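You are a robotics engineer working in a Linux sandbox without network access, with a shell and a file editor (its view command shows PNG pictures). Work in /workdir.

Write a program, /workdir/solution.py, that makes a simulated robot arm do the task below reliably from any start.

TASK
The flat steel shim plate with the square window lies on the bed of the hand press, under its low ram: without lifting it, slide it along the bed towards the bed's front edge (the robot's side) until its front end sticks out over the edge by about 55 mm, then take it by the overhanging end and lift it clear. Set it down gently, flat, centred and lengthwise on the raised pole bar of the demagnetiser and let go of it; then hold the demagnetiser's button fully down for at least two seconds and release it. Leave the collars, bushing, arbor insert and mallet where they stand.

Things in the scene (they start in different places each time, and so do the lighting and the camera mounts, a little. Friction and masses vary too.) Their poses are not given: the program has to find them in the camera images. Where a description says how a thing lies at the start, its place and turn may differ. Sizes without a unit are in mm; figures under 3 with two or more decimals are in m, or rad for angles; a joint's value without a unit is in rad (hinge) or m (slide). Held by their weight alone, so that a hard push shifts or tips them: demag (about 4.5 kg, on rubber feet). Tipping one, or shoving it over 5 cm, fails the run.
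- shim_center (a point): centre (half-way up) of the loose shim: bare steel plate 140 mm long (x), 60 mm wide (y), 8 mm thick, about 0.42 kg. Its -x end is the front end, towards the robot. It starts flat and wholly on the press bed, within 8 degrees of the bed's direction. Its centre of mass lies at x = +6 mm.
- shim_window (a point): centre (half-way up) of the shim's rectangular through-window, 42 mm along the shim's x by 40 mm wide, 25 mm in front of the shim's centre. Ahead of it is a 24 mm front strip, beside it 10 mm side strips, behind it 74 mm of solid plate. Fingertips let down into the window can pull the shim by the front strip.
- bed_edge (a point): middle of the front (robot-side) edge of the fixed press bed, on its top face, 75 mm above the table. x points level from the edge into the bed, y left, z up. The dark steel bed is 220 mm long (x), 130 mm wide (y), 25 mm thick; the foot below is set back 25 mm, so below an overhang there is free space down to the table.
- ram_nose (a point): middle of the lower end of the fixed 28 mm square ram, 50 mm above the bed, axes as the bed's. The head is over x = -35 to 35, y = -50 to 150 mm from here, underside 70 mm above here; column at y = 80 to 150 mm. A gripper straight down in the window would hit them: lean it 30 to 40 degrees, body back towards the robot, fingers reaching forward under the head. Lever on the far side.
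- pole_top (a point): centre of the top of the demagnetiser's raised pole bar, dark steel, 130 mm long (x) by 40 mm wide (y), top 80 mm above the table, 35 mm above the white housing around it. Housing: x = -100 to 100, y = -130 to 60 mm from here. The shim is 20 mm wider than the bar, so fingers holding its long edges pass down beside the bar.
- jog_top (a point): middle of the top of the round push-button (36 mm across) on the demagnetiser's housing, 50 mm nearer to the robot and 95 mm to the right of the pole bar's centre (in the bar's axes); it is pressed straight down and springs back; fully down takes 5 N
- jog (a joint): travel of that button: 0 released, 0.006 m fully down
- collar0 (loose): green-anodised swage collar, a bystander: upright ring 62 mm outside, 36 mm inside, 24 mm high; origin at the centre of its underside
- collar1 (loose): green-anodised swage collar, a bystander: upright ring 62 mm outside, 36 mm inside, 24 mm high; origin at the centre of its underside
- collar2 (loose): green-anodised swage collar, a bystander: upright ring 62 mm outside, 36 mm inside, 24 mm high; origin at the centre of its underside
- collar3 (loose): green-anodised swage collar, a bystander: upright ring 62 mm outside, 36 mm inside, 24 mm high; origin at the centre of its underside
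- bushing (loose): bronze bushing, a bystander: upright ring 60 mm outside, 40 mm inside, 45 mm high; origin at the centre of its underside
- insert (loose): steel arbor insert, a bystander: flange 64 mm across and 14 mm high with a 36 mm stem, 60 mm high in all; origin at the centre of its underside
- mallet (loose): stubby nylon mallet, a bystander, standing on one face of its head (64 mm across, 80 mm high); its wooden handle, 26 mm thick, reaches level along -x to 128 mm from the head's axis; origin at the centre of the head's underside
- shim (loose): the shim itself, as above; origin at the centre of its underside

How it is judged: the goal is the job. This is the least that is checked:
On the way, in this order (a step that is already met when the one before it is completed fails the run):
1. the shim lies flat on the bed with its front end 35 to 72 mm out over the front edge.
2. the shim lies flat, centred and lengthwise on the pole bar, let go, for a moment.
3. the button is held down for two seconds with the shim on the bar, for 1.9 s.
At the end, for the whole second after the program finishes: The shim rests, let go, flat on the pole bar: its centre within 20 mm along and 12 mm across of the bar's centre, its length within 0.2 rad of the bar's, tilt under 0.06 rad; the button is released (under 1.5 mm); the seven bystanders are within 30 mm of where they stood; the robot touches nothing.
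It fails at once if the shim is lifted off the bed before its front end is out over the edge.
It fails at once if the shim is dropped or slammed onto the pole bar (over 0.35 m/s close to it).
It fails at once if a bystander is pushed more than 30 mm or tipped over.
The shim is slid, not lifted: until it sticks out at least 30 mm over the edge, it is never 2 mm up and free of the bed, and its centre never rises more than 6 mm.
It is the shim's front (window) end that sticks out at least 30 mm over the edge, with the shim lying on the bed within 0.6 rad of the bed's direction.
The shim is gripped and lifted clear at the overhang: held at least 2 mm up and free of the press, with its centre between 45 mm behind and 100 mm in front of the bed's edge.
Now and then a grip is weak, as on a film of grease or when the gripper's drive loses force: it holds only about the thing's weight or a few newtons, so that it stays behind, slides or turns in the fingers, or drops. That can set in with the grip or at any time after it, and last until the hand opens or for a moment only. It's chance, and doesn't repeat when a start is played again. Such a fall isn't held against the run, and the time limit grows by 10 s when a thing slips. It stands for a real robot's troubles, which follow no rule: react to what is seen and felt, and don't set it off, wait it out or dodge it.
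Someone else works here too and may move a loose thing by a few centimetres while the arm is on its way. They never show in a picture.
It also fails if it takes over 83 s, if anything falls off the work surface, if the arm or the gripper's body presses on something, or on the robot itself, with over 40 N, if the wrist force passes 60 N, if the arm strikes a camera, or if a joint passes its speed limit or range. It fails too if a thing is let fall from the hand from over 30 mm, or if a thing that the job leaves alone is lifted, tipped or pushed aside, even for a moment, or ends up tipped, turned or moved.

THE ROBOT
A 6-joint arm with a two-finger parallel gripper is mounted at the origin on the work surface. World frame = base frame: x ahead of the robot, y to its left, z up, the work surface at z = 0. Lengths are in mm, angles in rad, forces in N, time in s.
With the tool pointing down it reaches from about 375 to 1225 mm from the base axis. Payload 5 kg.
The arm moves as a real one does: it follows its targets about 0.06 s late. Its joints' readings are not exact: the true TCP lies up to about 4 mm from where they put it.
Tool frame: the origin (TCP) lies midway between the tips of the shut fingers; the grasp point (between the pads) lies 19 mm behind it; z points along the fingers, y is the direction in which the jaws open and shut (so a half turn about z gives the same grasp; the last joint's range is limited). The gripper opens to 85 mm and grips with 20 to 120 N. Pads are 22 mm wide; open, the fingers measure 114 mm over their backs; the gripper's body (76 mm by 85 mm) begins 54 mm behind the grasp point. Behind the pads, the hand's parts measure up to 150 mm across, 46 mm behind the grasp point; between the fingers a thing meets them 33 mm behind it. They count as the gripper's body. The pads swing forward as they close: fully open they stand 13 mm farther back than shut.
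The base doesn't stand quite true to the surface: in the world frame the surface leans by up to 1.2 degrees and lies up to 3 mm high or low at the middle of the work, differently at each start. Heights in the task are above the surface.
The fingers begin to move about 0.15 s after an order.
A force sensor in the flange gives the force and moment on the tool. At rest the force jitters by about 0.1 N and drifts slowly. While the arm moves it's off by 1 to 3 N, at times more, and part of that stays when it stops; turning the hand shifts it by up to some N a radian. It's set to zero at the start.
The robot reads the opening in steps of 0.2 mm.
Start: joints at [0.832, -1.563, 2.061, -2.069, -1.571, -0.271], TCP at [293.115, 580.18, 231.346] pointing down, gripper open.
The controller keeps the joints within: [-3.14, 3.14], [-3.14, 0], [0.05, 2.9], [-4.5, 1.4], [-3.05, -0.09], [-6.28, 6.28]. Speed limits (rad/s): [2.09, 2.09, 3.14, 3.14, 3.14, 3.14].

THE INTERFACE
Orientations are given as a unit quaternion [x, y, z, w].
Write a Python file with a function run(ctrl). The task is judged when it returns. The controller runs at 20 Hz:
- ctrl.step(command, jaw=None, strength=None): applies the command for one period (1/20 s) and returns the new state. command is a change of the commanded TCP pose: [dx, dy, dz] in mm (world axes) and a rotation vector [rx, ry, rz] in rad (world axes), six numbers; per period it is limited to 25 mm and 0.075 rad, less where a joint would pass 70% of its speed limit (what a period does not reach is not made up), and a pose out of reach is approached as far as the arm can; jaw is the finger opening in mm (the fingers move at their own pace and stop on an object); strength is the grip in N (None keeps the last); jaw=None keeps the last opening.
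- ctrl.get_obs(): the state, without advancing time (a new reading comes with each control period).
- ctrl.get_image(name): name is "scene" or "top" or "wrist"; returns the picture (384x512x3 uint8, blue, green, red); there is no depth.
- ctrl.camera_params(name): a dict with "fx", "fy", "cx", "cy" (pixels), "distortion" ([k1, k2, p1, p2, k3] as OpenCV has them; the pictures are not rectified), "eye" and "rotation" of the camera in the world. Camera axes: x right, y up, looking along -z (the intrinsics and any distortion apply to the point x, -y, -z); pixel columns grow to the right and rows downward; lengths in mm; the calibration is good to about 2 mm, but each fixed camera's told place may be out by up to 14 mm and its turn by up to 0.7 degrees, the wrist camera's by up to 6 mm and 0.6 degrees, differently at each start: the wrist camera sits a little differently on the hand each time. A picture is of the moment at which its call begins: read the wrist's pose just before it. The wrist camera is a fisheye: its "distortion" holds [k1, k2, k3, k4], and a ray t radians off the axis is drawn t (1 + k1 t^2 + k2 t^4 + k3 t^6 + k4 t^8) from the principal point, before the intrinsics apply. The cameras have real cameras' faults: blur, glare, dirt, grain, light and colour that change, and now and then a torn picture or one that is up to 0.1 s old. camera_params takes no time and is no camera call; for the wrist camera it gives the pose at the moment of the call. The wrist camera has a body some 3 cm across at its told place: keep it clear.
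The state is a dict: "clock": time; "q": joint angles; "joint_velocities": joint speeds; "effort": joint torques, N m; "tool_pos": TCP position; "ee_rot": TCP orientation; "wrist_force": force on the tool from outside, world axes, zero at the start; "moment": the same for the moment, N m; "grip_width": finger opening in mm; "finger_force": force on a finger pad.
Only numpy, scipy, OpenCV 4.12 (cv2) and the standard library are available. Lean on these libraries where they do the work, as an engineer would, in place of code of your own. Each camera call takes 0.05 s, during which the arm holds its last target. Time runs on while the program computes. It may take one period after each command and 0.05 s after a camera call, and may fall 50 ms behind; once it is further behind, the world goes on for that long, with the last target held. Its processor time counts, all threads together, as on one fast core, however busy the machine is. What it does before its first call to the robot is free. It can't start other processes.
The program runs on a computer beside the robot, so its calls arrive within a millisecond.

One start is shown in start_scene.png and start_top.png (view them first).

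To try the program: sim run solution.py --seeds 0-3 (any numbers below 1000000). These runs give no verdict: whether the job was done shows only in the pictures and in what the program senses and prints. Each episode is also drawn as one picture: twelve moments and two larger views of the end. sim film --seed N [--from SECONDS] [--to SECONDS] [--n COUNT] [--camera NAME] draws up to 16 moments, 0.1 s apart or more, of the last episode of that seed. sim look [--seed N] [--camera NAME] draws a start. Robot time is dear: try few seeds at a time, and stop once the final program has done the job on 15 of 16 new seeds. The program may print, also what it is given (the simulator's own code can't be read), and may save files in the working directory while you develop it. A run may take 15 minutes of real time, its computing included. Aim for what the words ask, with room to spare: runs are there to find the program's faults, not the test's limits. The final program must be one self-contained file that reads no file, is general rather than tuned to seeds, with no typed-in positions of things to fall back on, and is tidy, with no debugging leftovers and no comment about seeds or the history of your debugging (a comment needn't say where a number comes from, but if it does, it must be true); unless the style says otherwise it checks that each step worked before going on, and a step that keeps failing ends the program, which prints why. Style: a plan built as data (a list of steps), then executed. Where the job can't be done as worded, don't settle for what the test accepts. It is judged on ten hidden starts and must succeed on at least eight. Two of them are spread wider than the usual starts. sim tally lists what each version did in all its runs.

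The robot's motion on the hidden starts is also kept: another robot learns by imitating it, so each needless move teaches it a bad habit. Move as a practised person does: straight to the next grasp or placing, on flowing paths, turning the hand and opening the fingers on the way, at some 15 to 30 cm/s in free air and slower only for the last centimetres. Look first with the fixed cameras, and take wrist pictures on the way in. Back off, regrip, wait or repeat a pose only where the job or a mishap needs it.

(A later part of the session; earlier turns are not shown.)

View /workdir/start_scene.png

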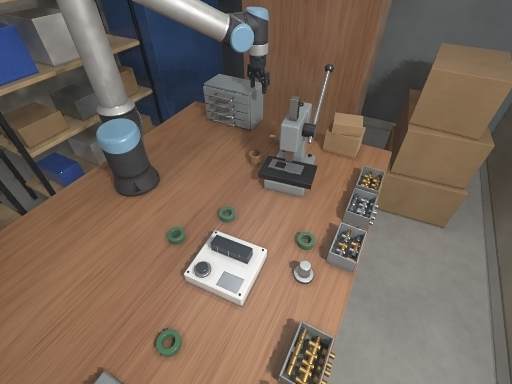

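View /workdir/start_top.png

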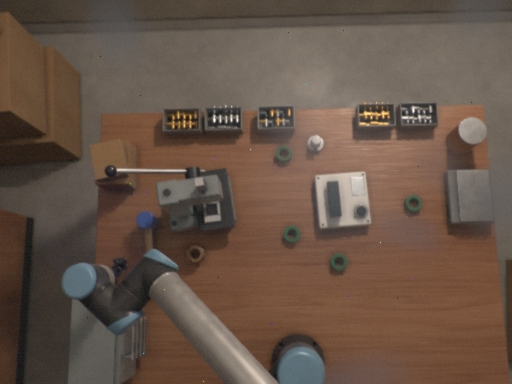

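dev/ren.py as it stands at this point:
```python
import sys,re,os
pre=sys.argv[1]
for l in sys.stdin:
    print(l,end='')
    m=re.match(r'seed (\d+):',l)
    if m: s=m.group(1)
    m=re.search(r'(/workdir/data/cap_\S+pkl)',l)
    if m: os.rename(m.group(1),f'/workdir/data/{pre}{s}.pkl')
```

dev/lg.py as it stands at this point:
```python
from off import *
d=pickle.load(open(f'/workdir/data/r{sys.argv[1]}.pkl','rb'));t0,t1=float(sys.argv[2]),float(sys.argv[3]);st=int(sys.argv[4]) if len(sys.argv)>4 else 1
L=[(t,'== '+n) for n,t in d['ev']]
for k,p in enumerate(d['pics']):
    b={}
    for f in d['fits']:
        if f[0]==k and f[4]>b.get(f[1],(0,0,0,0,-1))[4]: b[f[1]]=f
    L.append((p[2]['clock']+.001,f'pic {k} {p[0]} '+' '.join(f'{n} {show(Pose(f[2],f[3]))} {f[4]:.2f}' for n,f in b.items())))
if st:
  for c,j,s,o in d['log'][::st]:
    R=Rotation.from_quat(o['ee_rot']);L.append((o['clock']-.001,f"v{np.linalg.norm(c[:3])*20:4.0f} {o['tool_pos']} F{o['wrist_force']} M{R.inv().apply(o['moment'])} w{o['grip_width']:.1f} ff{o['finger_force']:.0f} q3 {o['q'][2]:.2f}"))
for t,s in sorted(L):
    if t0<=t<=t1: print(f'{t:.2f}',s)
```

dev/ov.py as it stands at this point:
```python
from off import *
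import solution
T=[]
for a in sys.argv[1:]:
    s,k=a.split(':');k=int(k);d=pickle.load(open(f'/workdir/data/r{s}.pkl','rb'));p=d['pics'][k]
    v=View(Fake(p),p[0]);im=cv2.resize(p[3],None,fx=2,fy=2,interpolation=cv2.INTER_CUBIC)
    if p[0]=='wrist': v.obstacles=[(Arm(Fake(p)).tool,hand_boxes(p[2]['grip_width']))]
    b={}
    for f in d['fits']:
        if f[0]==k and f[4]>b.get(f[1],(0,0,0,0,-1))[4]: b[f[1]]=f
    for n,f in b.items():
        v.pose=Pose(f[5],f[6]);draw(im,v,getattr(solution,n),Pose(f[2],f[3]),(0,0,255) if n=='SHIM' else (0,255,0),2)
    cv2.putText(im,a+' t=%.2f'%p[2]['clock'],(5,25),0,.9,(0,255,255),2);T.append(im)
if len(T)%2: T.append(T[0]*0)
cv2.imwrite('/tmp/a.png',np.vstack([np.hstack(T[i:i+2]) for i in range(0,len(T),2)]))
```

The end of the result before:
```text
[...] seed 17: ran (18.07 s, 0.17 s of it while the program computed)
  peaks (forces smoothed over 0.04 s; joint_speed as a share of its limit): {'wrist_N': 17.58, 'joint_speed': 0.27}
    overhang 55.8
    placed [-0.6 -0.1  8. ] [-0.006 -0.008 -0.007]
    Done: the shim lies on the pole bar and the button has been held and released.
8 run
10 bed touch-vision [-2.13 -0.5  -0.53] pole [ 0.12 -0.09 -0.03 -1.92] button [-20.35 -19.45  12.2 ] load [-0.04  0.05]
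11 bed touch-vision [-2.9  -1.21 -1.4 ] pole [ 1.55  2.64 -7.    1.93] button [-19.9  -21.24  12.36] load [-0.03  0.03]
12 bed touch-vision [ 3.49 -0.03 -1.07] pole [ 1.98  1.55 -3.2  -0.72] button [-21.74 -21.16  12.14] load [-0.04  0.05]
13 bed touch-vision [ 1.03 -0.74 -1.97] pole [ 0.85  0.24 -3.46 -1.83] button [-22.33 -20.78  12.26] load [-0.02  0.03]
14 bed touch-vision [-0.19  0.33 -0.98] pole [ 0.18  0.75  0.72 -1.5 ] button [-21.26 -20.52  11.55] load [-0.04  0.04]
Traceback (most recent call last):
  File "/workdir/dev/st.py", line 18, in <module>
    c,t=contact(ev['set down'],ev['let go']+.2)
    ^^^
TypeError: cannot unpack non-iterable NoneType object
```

```bash
cd /workdir; cat > dev/fault.py <<'E'
import json,glob
exec(open('/workdir/dev/wrap.py').read().replace('def run(','def run0('))
PLAN=json.load(open('/workdir/dev/faults.json'))
EYES={s:pickle.load(open(f'/workdir/data/s{s}.pkl','rb'))['top'][0]['eye'][0] for s in PLAN}
class Faulty(Rec):
    """spec: step name, delay, duration (until the hand opens if 99), jaw"""
    def step(s,cmd,jaw=None,strength=None):
        if not hasattr(s,'spec'):
            e=s.c.camera_params('top')['eye'][0];s.spec=[PLAN[k] for k in PLAN if abs(EYES[k]-e)<1e-6][0];s.over=False;print('fault',s.spec)
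        name,delay,dur,w=s.spec
        t0=[t for n,t in s.ev if n==name];t=s.c.get_obs()['clock']
        if t0 and not s.over and t>=t0[0]+delay:
            if t>t0[0]+delay+dur or jaw>10: s.over=True
            else: jaw=w
        return Rec.step(s,cmd,jaw,strength)
def run(ctrl): run0(ctrl,Faulty)
E
echo '{"0":["lift clear",-0.0,99,59.9],"1":["carry",0.8,0.25,61],"2":["carry",0.7,0.5,66],"3":["carry",0.4,99,59.9]}' > dev/faults.json
sim run dev/fault.py --seeds 0-3 | python3 dev/ren.py r | grep -v -e data/cap -e printed:
```

```text
seed 0: ran (33.97 s, 0.87 s of it while the program computed)
  peaks (forces smoothed over 0.04 s; joint_speed as a share of its limit): {'wrist_N': 23.32, 'joint_speed': 0.48}
    fault ['lift clear', -0.0, 99, 59.9]
    overhang 54.5
    'carry' failed because the shim has slipped in the fingers; going on with 'save the shim'.
    'carry' failed because the shim has slipped in the fingers; going on with 'save the shim'.
    'carry' failed because the shim has slipped in the fingers; going on with 'save the shim'.
    'let go' failed because the shim does not lie centred on the bar; going on with 'find the shim'.
    placed [0.2 0.3 8. ] [-0.013  0.002 -0.004]
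    Done: the shim lies on the pole bar and the button has been held and released.
seed 1: ran (30.36 s, 0.76 s of it while the program computed)
  peaks (forces smoothed over 0.04 s; joint_speed as a share of its limit): {'wrist_N': 37.07, 'joint_speed': 0.38}
    fault ['carry', 0.8, 0.25, 61]
    overhang 52.3
    'carry' failed because the shim has slipped in the fingers; going on with 'save the shim'.
    'pick it up' failed because the hand ran into something; going on with 'find the shim'.
    placed [1.4 0.4 8. ] [-0.004 -0.003 -0.007]
    Done: the shim lies on the pole bar and the button has been held and released.
seed 2: ran (25.74 s, 0.39 s of it while the program computed)
  peaks (forces smoothed over 0.04 s; joint_speed as a share of its limit): {'wrist_N': 17.71, 'joint_speed': 0.38}; upsets: ['demag was moved 19 mm at 16.1 s']
    fault ['carry', 0.7, 0.5, 66]
    overhang 53.9
    'carry' failed because the shim has slipped in the fingers; going on with 'save the shim'.
    placed [-0.   0.2  8. ] [ 0.011  0.005 -0.01 ]
    Done: the shim lies on the pole bar and the button has been held and released.
seed 3: ran (14.93 s, 0.73 s of it while the program computed)
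  peaks (forces smoothed over 0.04 s; joint_speed as a share of its limit): {'wrist_N': 49.04, 'joint_speed': 0.43}; upsets: ['demag was moved 25 mm at 3.8 s']
    fault ['carry', 0.4, 99, 59.9]
    overhang 54.4
    'carry' failed because the hand ran into something; going on with 'save the shim'.
    'carry' failed because the shim has slipped in the fingers; going on with 'save the shim'.
    'carry' failed because the shim has slipped in the fingers; going on with 'save the shim'.
    Giving up: 'carry' failed 4 times, last because the shim has slipped in the fingers.
seed 0 drawn, picture: /workdir/pics/film_50_0.png
seed 1 drawn, picture: /workdir/pics/film_50_1.png
seed 2 drawn, picture: /workdir/pics/film_50_2.png
seed 3 drawn, picture: /workdir/pics/film_50_3.png
4 run
```

```bash
cd /workdir; python3 dev/lg.py 0 6.8 30 0; python3 dev/lg.py 3 7 15 0; python3 dev/lg.py 3 8.3 9.8 | cut -c1-120; python3 dev/lg.py 1 8 25 0; sim film --seed 3 --from 8.3 --to 14 --n 16; sim film --seed 0 --from 7 --to 21 --n 16; sim film --seed 1 --from 8.3 --to 20 --n 16
```

```text
7.28 == lift clear
7.73 pic 8 wrist SHIM [453.77 197.99 106.71  -6.75   2.21   1.09] 0.54
7.78 == carry
8.53 pic 9 wrist SHIM [459.81  70.34 114.34  -8.31   1.47   1.09] 0.37
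8.78 == save the shim
8.98 pic 10 wrist SHIM [438.13  44.97  70.26  -4.18  69.71   4.27] 0.71
9.26 == carry
9.51 pic 11 wrist SHIM [436.74  45.41  75.92  -3.48  70.72   4.51] 0.66
10.81 pic 12 wrist SHIM [452.44 -28.77 177.34  -6.28  70.41   2.86] 0.80
11.06 == save the shim
11.26 pic 13 wrist SHIM [447.99 -57.39 172.73  -1.93  82.2    7.77] 0.81
11.52 == carry
12.12 pic 14 wrist SHIM [ 479.19 -138.97  181.08   -7.25   78.21    3.54] 0.81
12.42 pic 15 wrist SHIM [ 504.16 -202.41  189.    -10.22   74.76    1.04] 0.08
12.67 == save the shim
12.87 pic 16 wrist SHIM [ 499.19 -224.82  188.24    3.29   88.29   15.1 ] 0.61
13.17 == carry
13.67 pic 17 wrist DEMAG [ 485.57 -272.61   77.33  -11.77   -0.02    0.43] 0.75 SHIM [ 526.29 -260.36  193.21   -8.35   88.07    3.63] 0.57
14.32 pic 18 wrist DEMAG [ 485.33 -273.41   76.4   -11.5     0.      0.6 ] 0.86 SHIM [ 550.56 -286.25  177.24   22.47   89.11   34.26] 0.56
14.37 == set down
18.87 == let go
19.52 pic 19 wrist SHIM [ 471.84 -270.39   86.94  -11.3     0.21    0.27] 0.67 DEMAG [ 485.17 -276.36   78.69  -11.5    -0.28    1.38] 0.74
19.62 pic 20 wrist SHIM [ 471.79 -270.41   86.77  -11.59    0.61    1.37] 0.82 DEMAG [ 485.4  -276.53   78.29  -11.53    0.03    1.47] 0.85
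19.72 pic 21 wrist SHIM [ 471.8  -270.38   86.84  -11.45    0.65    1.17] 0.80 DEMAG [ 485.3  -276.46   78.58  -11.51   -0.04    1.53] 0.81
19.97 == find the shim
20.67 pic 22 wrist SHIM [ 472.11 -270.13   85.35  -11.51    0.9    -0.52] 0.78
20.77 == pick it up
21.32 pic 23 wrist SHIM [ 471.76 -270.45   85.83  -11.72    1.31    0.29] 0.75
24.67 pic 24 wrist SHIM [ 471.17 -270.21  107.71  -12.74    1.99    0.32] 0.75
24.72 == carry
25.07 pic 25 wrist DEMAG [ 484.99 -276.99   79.    -11.94    0.18    1.28] 0.79 SHIM [ 470.91 -269.92  113.4   -11.85   -0.34    1.11] 0.76
25.57 pic 26 wrist DEMAG [ 484.92 -276.9    79.29  -11.91    0.17    1.36] 0.75 SHIM [ 484.48 -276.88  108.41  -12.99    0.68    1.3 ] 0.70
25.62 == set down
26.72 == let go
27.37 pic 27 wrist SHIM [ 484.22 -276.46   92.05  -11.88    0.39    0.96] 0.63 DEMAG [ 484.92 -277.19   86.83  -11.91    0.02    1.48] 0.74
27.42 == hold the button
7.39 == lift clear
7.84 pic 8 wrist SHIM [491.64 100.74  99.62   0.88   0.24   0.69] 0.86
7.89 == carry
8.54 pic 9 wrist SHIM [499.36   6.53 109.39   1.16   1.23   0.51] 0.53
9.04 == save the shim
9.24 pic 10 wrist SHIM [472.5  -43.71  66.49   2.63  76.13   2.14] 0.73
9.49 == carry
9.74 pic 11 wrist SHIM [470.41 -43.39  71.47   3.36  77.55   3.09] 0.74
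10.99 pic 12 wrist SHIM [498.77 -80.37 188.01   0.8   69.08   0.52] 0.12
11.24 == save the shim
11.44 pic 13 wrist SHIM [ 471.96 -104.28  170.08  179.86   68.45  179.7 ] 0.57
11.70 == carry
12.25 pic 14 wrist SHIM [ 540.91 -135.31  183.71 -179.25   71.99 -179.38] 0.13
12.50 == save the shim
12.70 pic 15 wrist SHIM [ 523.02 -146.63  248.43 -179.87    2.1  -179.84] 0.61
12.93 == carry
13.38 pic 16 wrist SHIM [ 496.57 -150.12  232.83 -179.78   -6.36 -179.89] -0.17
8.34 v 248 [460.78  56.52  86.32] F[ 0.21 -1.6  -4.42] M[ 0.06 -0.79 -0.  ] w57.3 ff118 q3 2.62
8.39 v 252 [461.8   44.2   86.98] F[-0.56 -2.69 -3.74] M[-0.01 -0.79  0.  ] w57.3 ff118 q3 2.62
8.44 v 254 [462.83  31.61  87.65] F[ 0.71 -1.17 -4.39] M[-0.02 -0.79  0.01] w57.3 ff118 q3 2.62
8.49 v 256 [463.85  18.94  88.31] F[ 0.41 -1.8  -4.08] M[-0.02 -0.66  0.  ] w59.9 ff8 q3 2.62
8.54 v 259 [465.01   6.14  89.1 ] F[ 1.37 -1.65 -2.92] M[-0.01 -0.38  0.01] w59.9 ff4 q3 2.62
8.54 pic 9 wrist SHIM [499.36   6.53 109.39   1.16   1.23   0.51] 0.53
8.64 v 263 [466.55  -9.7   90.18] F[ 2.28  6.04 -6.58] M[ 1.4  -0.04 -0.1 ] w59.9 ff9 q3 2.61
8.69 v 267 [466.88 -19.84  90.28] F[-7.15  2.15  8.14] M[ 0.88 -1.88 -0.03] w59.9 ff6 q3 2.61
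8.74 v 270 [468.1  -32.85  91.09] F[ 0.33 -0.41 -5.14] M[ 0.05 -0.56  0.01] w59.9 ff5 q3 2.61
8.79 v 272 [469.21 -46.19  91.78] F[-14.34  43.19  42.02] M[14.65 -2.13  0.26] w60.0 ff30 q3 2.60
8.84 v 326 [470.51 -53.34  92.98] F[ -0.87 -20.58  -5.79] M[-3.99 -0.62 -0.03] w60.0 ff23 q3 2.60
8.89 v   0 [469.36 -47.83  93.87] F[-0.32  4.15  0.12] M[ 1.25 -0.64  0.03] w60.0 ff5 q3 2.60
8.94 v   0 [468.48 -44.61  93.74] F[ 0.17 -1.27 -0.76] M[-0.12 -0.38  0.03] w60.0 ff4 q3 2.60
8.99 v   0 [468.42 -44.07  93.78] F[ 1.   -2.06 -1.42] M[-0.2  -0.28  0.02] w60.0 ff4 q3 2.60
9.04 v   0 [468.45 -44.04  93.79] F[ 0.74 -2.33 -1.38] M[-0.21 -0.28  0.03] w60.0 ff4 q3 2.60
9.04 == save the shim
9.09 v   0 [468.47 -44.06  93.79] F[ 0.51 -2.37 -1.3 ] M[-0.14 -0.31  0.02] w60.0 ff4 q3 2.60
9.14 v   0 [468.48 -44.07  93.78] F[ 0.53 -2.38 -1.44] M[-0.09 -0.3   0.02] w60.0 ff4 q3 2.60
9.19 v   0 [468.48 -44.07  93.78] F[ 0.62 -2.29 -1.05] M[-0.06 -0.31  0.03] w60.0 ff4 q3 2.60
9.24 v   0 [468.48 -44.07  93.78] F[ 0.51 -2.1  -1.19] M[-0.03 -0.3   0.02] w60.0 ff4 q3 2.60
9.24 pic 10 wrist SHIM [472.5  -43.71  66.49   2.63  76.13   2.14] 0.73
9.49 == carry
9.54 v   4 [468.47 -44.07  93.8 ] F[ 0.69 -1.93 -2.15] M[-0.03 -0.28  0.03] w60.0 ff4 q3 2.60
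9.59 v  17 [468.36 -44.01  93.97] F[ 0.51 -2.02 -3.96] M[-0.   -0.41  0.03] w60.0 ff4 q3 2.60
9.64 v  42 [468.17 -43.92  94.73] F[ 0.15 -1.17 -6.03] M[-0.   -0.6   0.02] w60.0 ff4 q3 2.60
9.69 v  74 [468.01 -43.84  96.7 ] F[ 0.3  -1.96 -6.13] M[-0.02 -0.6   0.02] w60.0 ff4 q3 2.60
9.74 v 106 [467.94 -43.8  100.27] F[ 0.67 -2.07 -6.12] M[-0.01 -0.61  0.02] w60.0 ff4 q3 2.59
9.74 pic 11 wrist SHIM [470.41 -43.39  71.47   3.36  77.55   3.09] 0.74
8.23 pic 9 wrist SHIM [450.05 115.61 114.04   5.3    2.51   0.45] 0.82
8.53 pic 10 wrist SHIM [446.84  48.21 115.83   3.63   1.18   0.36] 0.00
8.78 == save the shim
8.98 == find the shim
9.73 pic 11 wrist SHIM [445.13  84.27   8.75   0.85   1.38   0.08] 0.93
10.08 == pick it up
10.73 pic 12 wrist SHIM [444.36  83.54   8.21   0.75   1.99  -0.28] 0.91
13.43 == find the shim
14.83 pic 13 wrist SHIM [444.16  84.11   8.49   0.94   2.31  -0.35] 0.94
15.21 == pick it up
15.76 pic 14 wrist SHIM [444.35  83.56   8.02   0.75   1.85  -0.44] 0.89
19.21 pic 15 wrist SHIM [444.04  83.9   29.44   0.57   2.34  -0.24] 0.85
19.26 == carry
21.06 pic 16 wrist DEMAG [ 442.24 -169.17   81.17    0.41    0.51   -0.38] 0.86 SHIM [ 442.   -114.33  119.44   -0.27   -0.03   -0.13] 0.78
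21.81 pic 17 wrist DEMAG [ 442.89 -164.07   80.46    0.5     0.66   -0.17] 0.79 SHIM [ 443.88 -168.81  111.79    0.15   -0.37   -0.05] 0.76
21.86 == set down
23.01 == let go
23.71 pic 18 wrist SHIM [ 444.47 -163.31   93.89    0.69    0.79   -0.42] 0.69 DEMAG [ 443.03 -163.77   85.96    0.44    0.69   -0.03] 0.81
23.76 == hold the button
picture: /workdir/pics/part_0_3.png
picture: /workdir/pics/part_1_0.png
picture: /workdir/pics/part_2_1.png
```

View /workdir/pics/part_0_3.png

```bash
cd /workdir; python3 dev/ov.py 3:10 3:12 3:13 0:10 0:16 0:18; python3 dev/lg.py 1 12.0 13.6 | cut -c1-120; python3 dev/lg.py 0 14.3 19 3 | cut -c1-120
```

View /tmp/a.png

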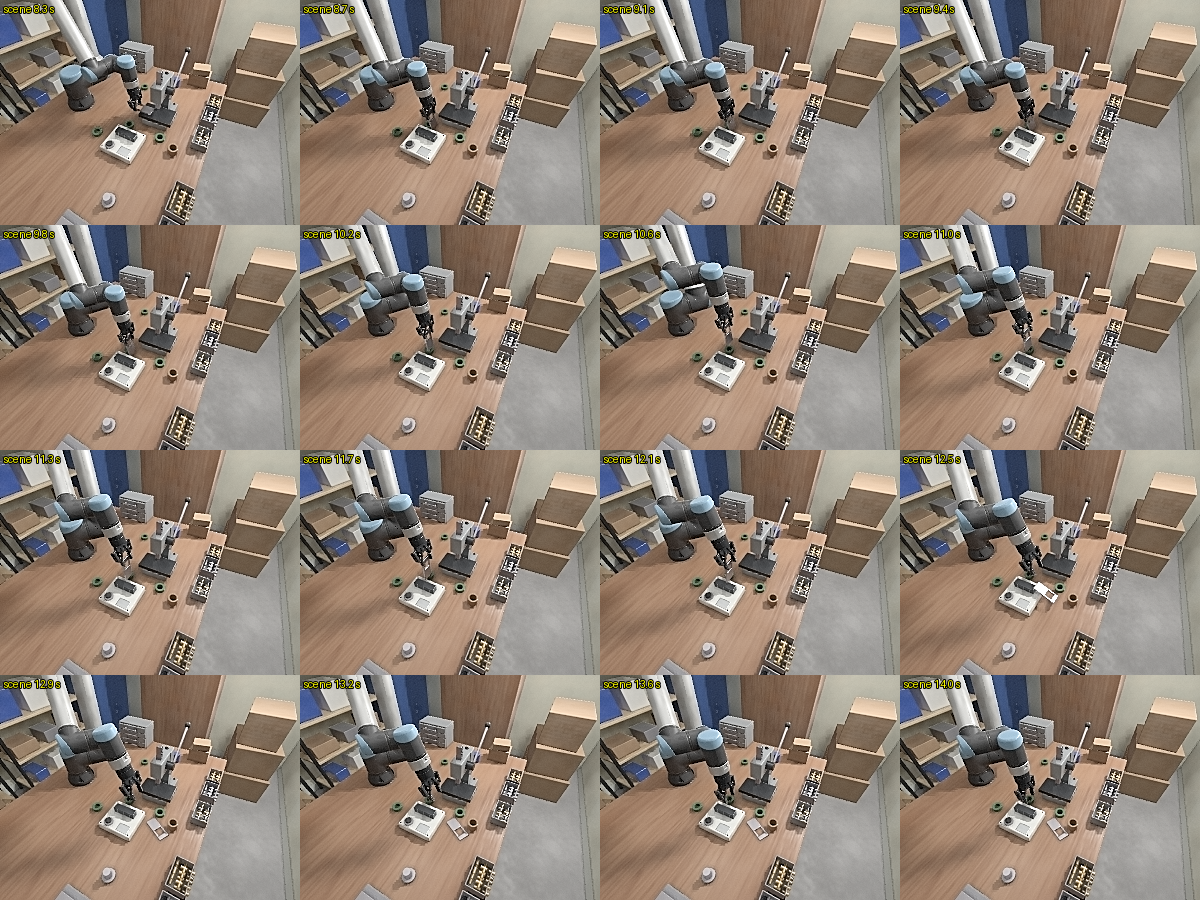

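```text
12.03 v  54 [450.46  83.63  10.91] F[-4.23 -0.75  0.64] M[0.02 0.06 0.04] w78.0 ff0 q3 2.57
12.08 v  49 [450.35  83.62   8.26] F[-4.49 -0.55 -0.32] M[0.01 0.06 0.03] w78.0 ff0 q3 2.57
12.13 v  39 [450.24  83.61   5.85] F[-5.06 -0.32 -0.15] M[0.02 0.06 0.03] w78.0 ff0 q3 2.57
12.18 v  30 [450.15  83.6    3.85] F[-5.01 -0.27  0.13] M[0.02 0.05 0.03] w78.0 ff0 q3 2.57
12.23 v  24 [450.11  83.59   2.33] F[-5.4  0.2  0.4] M[0.03 0.06 0.02] w78.0 ff0 q3 2.57
12.28 v  18 [450.07  83.59   1.08] F[-4.92 -0.26  0.26] M[0.01 0.06 0.03] w78.0 ff0 q3 2.57
12.33 v  13 [450.06  83.59   0.16] F[-4.76 -0.84  0.51] M[0.01 0.06 0.02] w78.0 ff0 q3 2.57
12.38 v  12 [450.07  83.59  -0.53] F[-4.93 -0.62  0.2 ] M[0.01 0.06 0.03] w78.0 ff0 q3 2.57
12.43 v  12 [450.09  83.59  -1.11] F[-5.12 -0.86  0.82] M[0.01 0.05 0.02] w78.0 ff0 q3 2.57
12.48 v  12 [450.11  83.58  -1.68] F[-5.38 -0.34  0.97] M[0.02 0.06 0.02] w78.0 ff0 q3 2.57
12.53 v  12 [450.11  83.59  -2.25] F[-5.19 -0.39  0.74] M[0.02 0.07 0.02] w78.0 ff0 q3 2.58
12.58 v  12 [450.12  83.59  -2.83] F[-4.83  0.11  0.44] M[0.02 0.08 0.02] w78.0 ff0 q3 2.58
12.63 v  12 [450.12  83.58  -3.42] F[-5.25 -0.07  1.38] M[0.02 0.05 0.03] w78.0 ff0 q3 2.58
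12.68 v  12 [450.12  83.58  -4.  ] F[-5.04 -0.16  1.03] M[0.02 0.06 0.03] w78.0 ff0 q3 2.58
12.73 v  12 [450.12  83.58  -4.59] F[-5.29 -0.35  1.17] M[0.02 0.06 0.03] w78.0 ff0 q3 2.58
12.78 v  12 [450.12  83.59  -5.17] F[-5.49 -0.09  0.75] M[0.02 0.06 0.03] w78.0 ff0 q3 2.58
12.83 v  12 [450.12  83.58  -5.76] F[-5.04 -0.32  0.49] M[0.02 0.07 0.01] w78.0 ff0 q3 2.58
12.88 v  12 [450.12  83.59  -6.35] F[-4.7  -0.31  0.62] M[0.01 0.07 0.02] w78.0 ff0 q3 2.58
12.93 v  12 [450.12  83.59  -6.93] F[-4.9   0.06  0.53] M[0.01 0.05 0.02] w78.0 ff0 q3 2.58
12.98 v  12 [450.12  83.58  -7.52] F[-4.6  -0.58  0.37] M[0.01 0.05 0.03] w78.0 ff0 q3 2.58
13.03 v  12 [450.12  83.58  -8.1 ] F[-4.9 -0.3  0.9] M[0.01 0.06 0.03] w78.0 ff0 q3 2.58
13.08 v  12 [450.12  83.58  -8.69] F[-5.05 -0.07  0.56] M[0.02 0.06 0.03] w78.0 ff0 q3 2.58
13.13 v  12 [450.12  83.59  -9.28] F[-4.98 -0.49  1.2 ] M[0.02 0.05 0.03] w78.0 ff0 q3 2.58
13.18 v  12 [450.25  83.62  -9.75] F[-17.88   0.66  33.06] M[ 1.59 -3.77 -0.53] w78.0 ff16 q3 2.58
13.23 v  72 [450.1   83.64  -9.45] F[-7.1  -1.62  8.95] M[ 0.08 -0.74 -0.1 ] w78.0 ff5 q3 2.58
13.28 v   0 [449.13  83.65  -7.72] F[-4.93  0.28  1.3 ] M[ 0.02 -0.03  0.01] w78.0 ff0 q3 2.58
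13.33 v   0 [448.89  83.68  -7.09] F[-4.8  -0.01  0.52] M[0.02 0.04 0.02] w78.0 ff0 q3 2.58
13.38 v   0 [448.89  83.67  -7.  ] F[-4.71  0.22  0.31] M[0.02 0.05 0.03] w78.0 ff0 q3 2.58
13.43 v   0 [448.85  83.67  -7.05] F[-4.71  0.    0.31] M[0.01 0.06 0.03] w78.0 ff0 q3 2.58
13.43 == find the shim
13.48 v   4 [448.83  83.67  -7.04] F[-4.68 -0.49  0.07] M[0.02 0.06 0.02] w78.0 ff0 q3 2.58
13.53 v  17 [448.8   83.68  -6.8 ] F[-4.7  -0.15  0.1 ] M[0.02 0.07 0.02] w78.0 ff0 q3 2.58
13.58 v  42 [448.76  83.67  -5.89] F[-5.41 -0.6  -0.67] M[0.02 0.07 0.03] w78.0 ff0 q3 2.58
14.32 pic 18 wrist DEMAG [ 485.33 -273.41   76.4   -11.5     0.      0.6 ] 0.86 SHIM [ 550.56 -286.25  177.24   22.47   
14.37 == set down
14.42 v  29 [ 566.26 -290.47  213.06] F[ 5.69 -6.15  0.42] M[-0.12 -1.01  0.08] w59.9 ff3 q3 2.37
14.57 v  59 [ 566.3  -290.64  207.14] F[ 5.63 -7.05  0.01] M[-0.13 -1.04  0.09] w59.9 ff3 q3 2.37
14.72 v  58 [ 566.18 -290.78  198.29] F[ 5.58 -6.96 -0.47] M[-0.13 -1.04  0.08] w59.9 ff3 q3 2.38
14.87 v  53 [ 566.11 -291.01  189.65] F[ 3.84 -6.72  2.67] M[-0.31 -0.73  0.09] w59.9 ff3 q3 2.39
15.02 v  32 [ 566.37 -291.91  185.2 ] F[ 5.39 -7.83 14.8 ] M[-0.38  0.71  0.09] w59.9 ff6 q3 2.39
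15.17 v  58 [ 561.87 -291.27  181.3 ] F[ 4.87 -5.88 22.52] M[0.05 1.39 0.17] w60.0 ff10 q3 2.40
15.32 v  54 [ 555.21 -290.02  177.29] F[ 5.26 -4.82 26.22] M[0.6  1.74 0.25] w60.0 ff13 q3 2.42
15.47 v  55 [ 546.7  -287.95  175.68] F[ 5.05 -5.61 13.78] M[0.26 0.42 0.17] w60.0 ff11 q3 2.43
15.62 v  56 [ 538.18 -285.87  173.95] F[ 6.99 -6.02  7.83] M[ 0.21 -0.14  0.16] w60.0 ff9 q3 2.45
15.77 v  56 [ 529.92 -283.96  171.96] F[ 6.73 -6.19  3.5 ] M[ 0.15 -0.38  0.13] w60.0 ff8 q3 2.46
15.92 v  56 [ 521.92 -282.3   169.76] F[ 6.75 -6.26  2.43] M[-0.03 -0.4   0.11] w60.0 ff7 q3 2.48
16.07 v  56 [ 514.11 -280.67  167.01] F[ 6.86 -7.09  2.39] M[-0.08 -0.46  0.11] w59.9 ff6 q3 2.49
16.22 v  56 [ 506.48 -279.08  163.67] F[ 6.28 -6.94  2.31] M[-0.13 -0.54  0.11] w59.9 ff5 q3 2.51
16.37 v  57 [ 499.07 -277.52  159.79] F[ 5.95 -7.63  2.03] M[-0.2  -0.63  0.1 ] w59.9 ff4 q3 2.52
16.52 v  57 [ 491.93 -276.01  155.39] F[ 5.96 -6.32  2.17] M[-0.21 -0.65  0.1 ] w59.9 ff4 q3 2.54
16.67 v  57 [ 485.1  -274.57  150.44] F[ 5.91 -6.5   1.99] M[-0.2  -0.69  0.1 ] w59.9 ff3 q3 2.55
16.82 v  57 [ 478.63 -273.19  144.97] F[ 6.44 -6.74  1.68] M[-0.23 -0.69  0.11] w59.9 ff3 q3 2.57
16.97 v  58 [ 472.54 -271.88  139.01] F[ 5.46 -7.56  1.48] M[-0.24 -0.71  0.12] w59.9 ff3 q3 2.58
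17.12 v  58 [ 466.84 -270.64  132.57] F[ 6.15 -6.58  2.21] M[-0.22 -0.72  0.1 ] w59.9 ff3 q3 2.59
17.27 v  58 [ 461.62 -269.5   125.69] F[ 6.05 -7.04  1.36] M[-0.2  -0.74  0.1 ] w59.9 ff3 q3 2.61
17.42 v  59 [ 456.9  -268.45  118.34] F[ 5.72 -7.03  0.48] M[-0.2  -0.75  0.1 ] w59.9 ff3 q3 2.62
17.57 v  59 [ 452.71 -267.51  110.7 ] F[ 5.76 -5.67 -0.22] M[-0.19 -0.76  0.1 ] w59.9 ff3 q3 2.64
17.72 v  59 [ 449.05 -266.67  102.69] F[ 4.91 -5.55  1.17] M[-0.15 -0.76  0.11] w59.9 ff3 q3 2.65
17.87 v  59 [ 446.01 -265.96   94.37] F[ 6.17 -6.49  1.22] M[-0.16 -0.77  0.09] w59.9 ff3 q3 2.66
18.02 v  54 [ 443.6  -265.37   85.83] F[ 5.36 -6.42  0.82] M[-0.15 -0.77  0.1 ] w59.9 ff3 q3 2.67
18.17 v  12 [ 442.4 -265.    80.2] F[ 5.8  -6.32  0.73] M[-0.16 -0.87  0.11] w59.9 ff3 q3 2.68
18.32 v  12 [ 442.43 -265.07   78.47] F[ 5.49 -7.05  1.31] M[-0.15 -0.91  0.09] w59.9 ff3 q3 2.68
18.47 v  12 [ 442.45 -265.08   76.75] F[ 5.53 -6.92  1.09] M[-0.15 -0.9   0.11] w59.9 ff3 q3 2.68
18.62 v  12 [ 442.45 -265.08   75.01] F[ 5.04 -6.56  1.67] M[-0.14 -0.92  0.09] w59.9 ff3 q3 2.68
18.77 v  12 [ 442.48 -265.11   73.3 ] F[ 4.16 -5.81  6.78] M[ 0.08 -0.51  0.1 ] w59.9 ff3 q3 2.68
18.87 == let go
18.92 v   0 [ 442.69 -265.33   72.88] F[ 5.93 -6.75  1.41] M[-0.2  -0.75  0.11] w59.9 ff4 q3 2.68
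```

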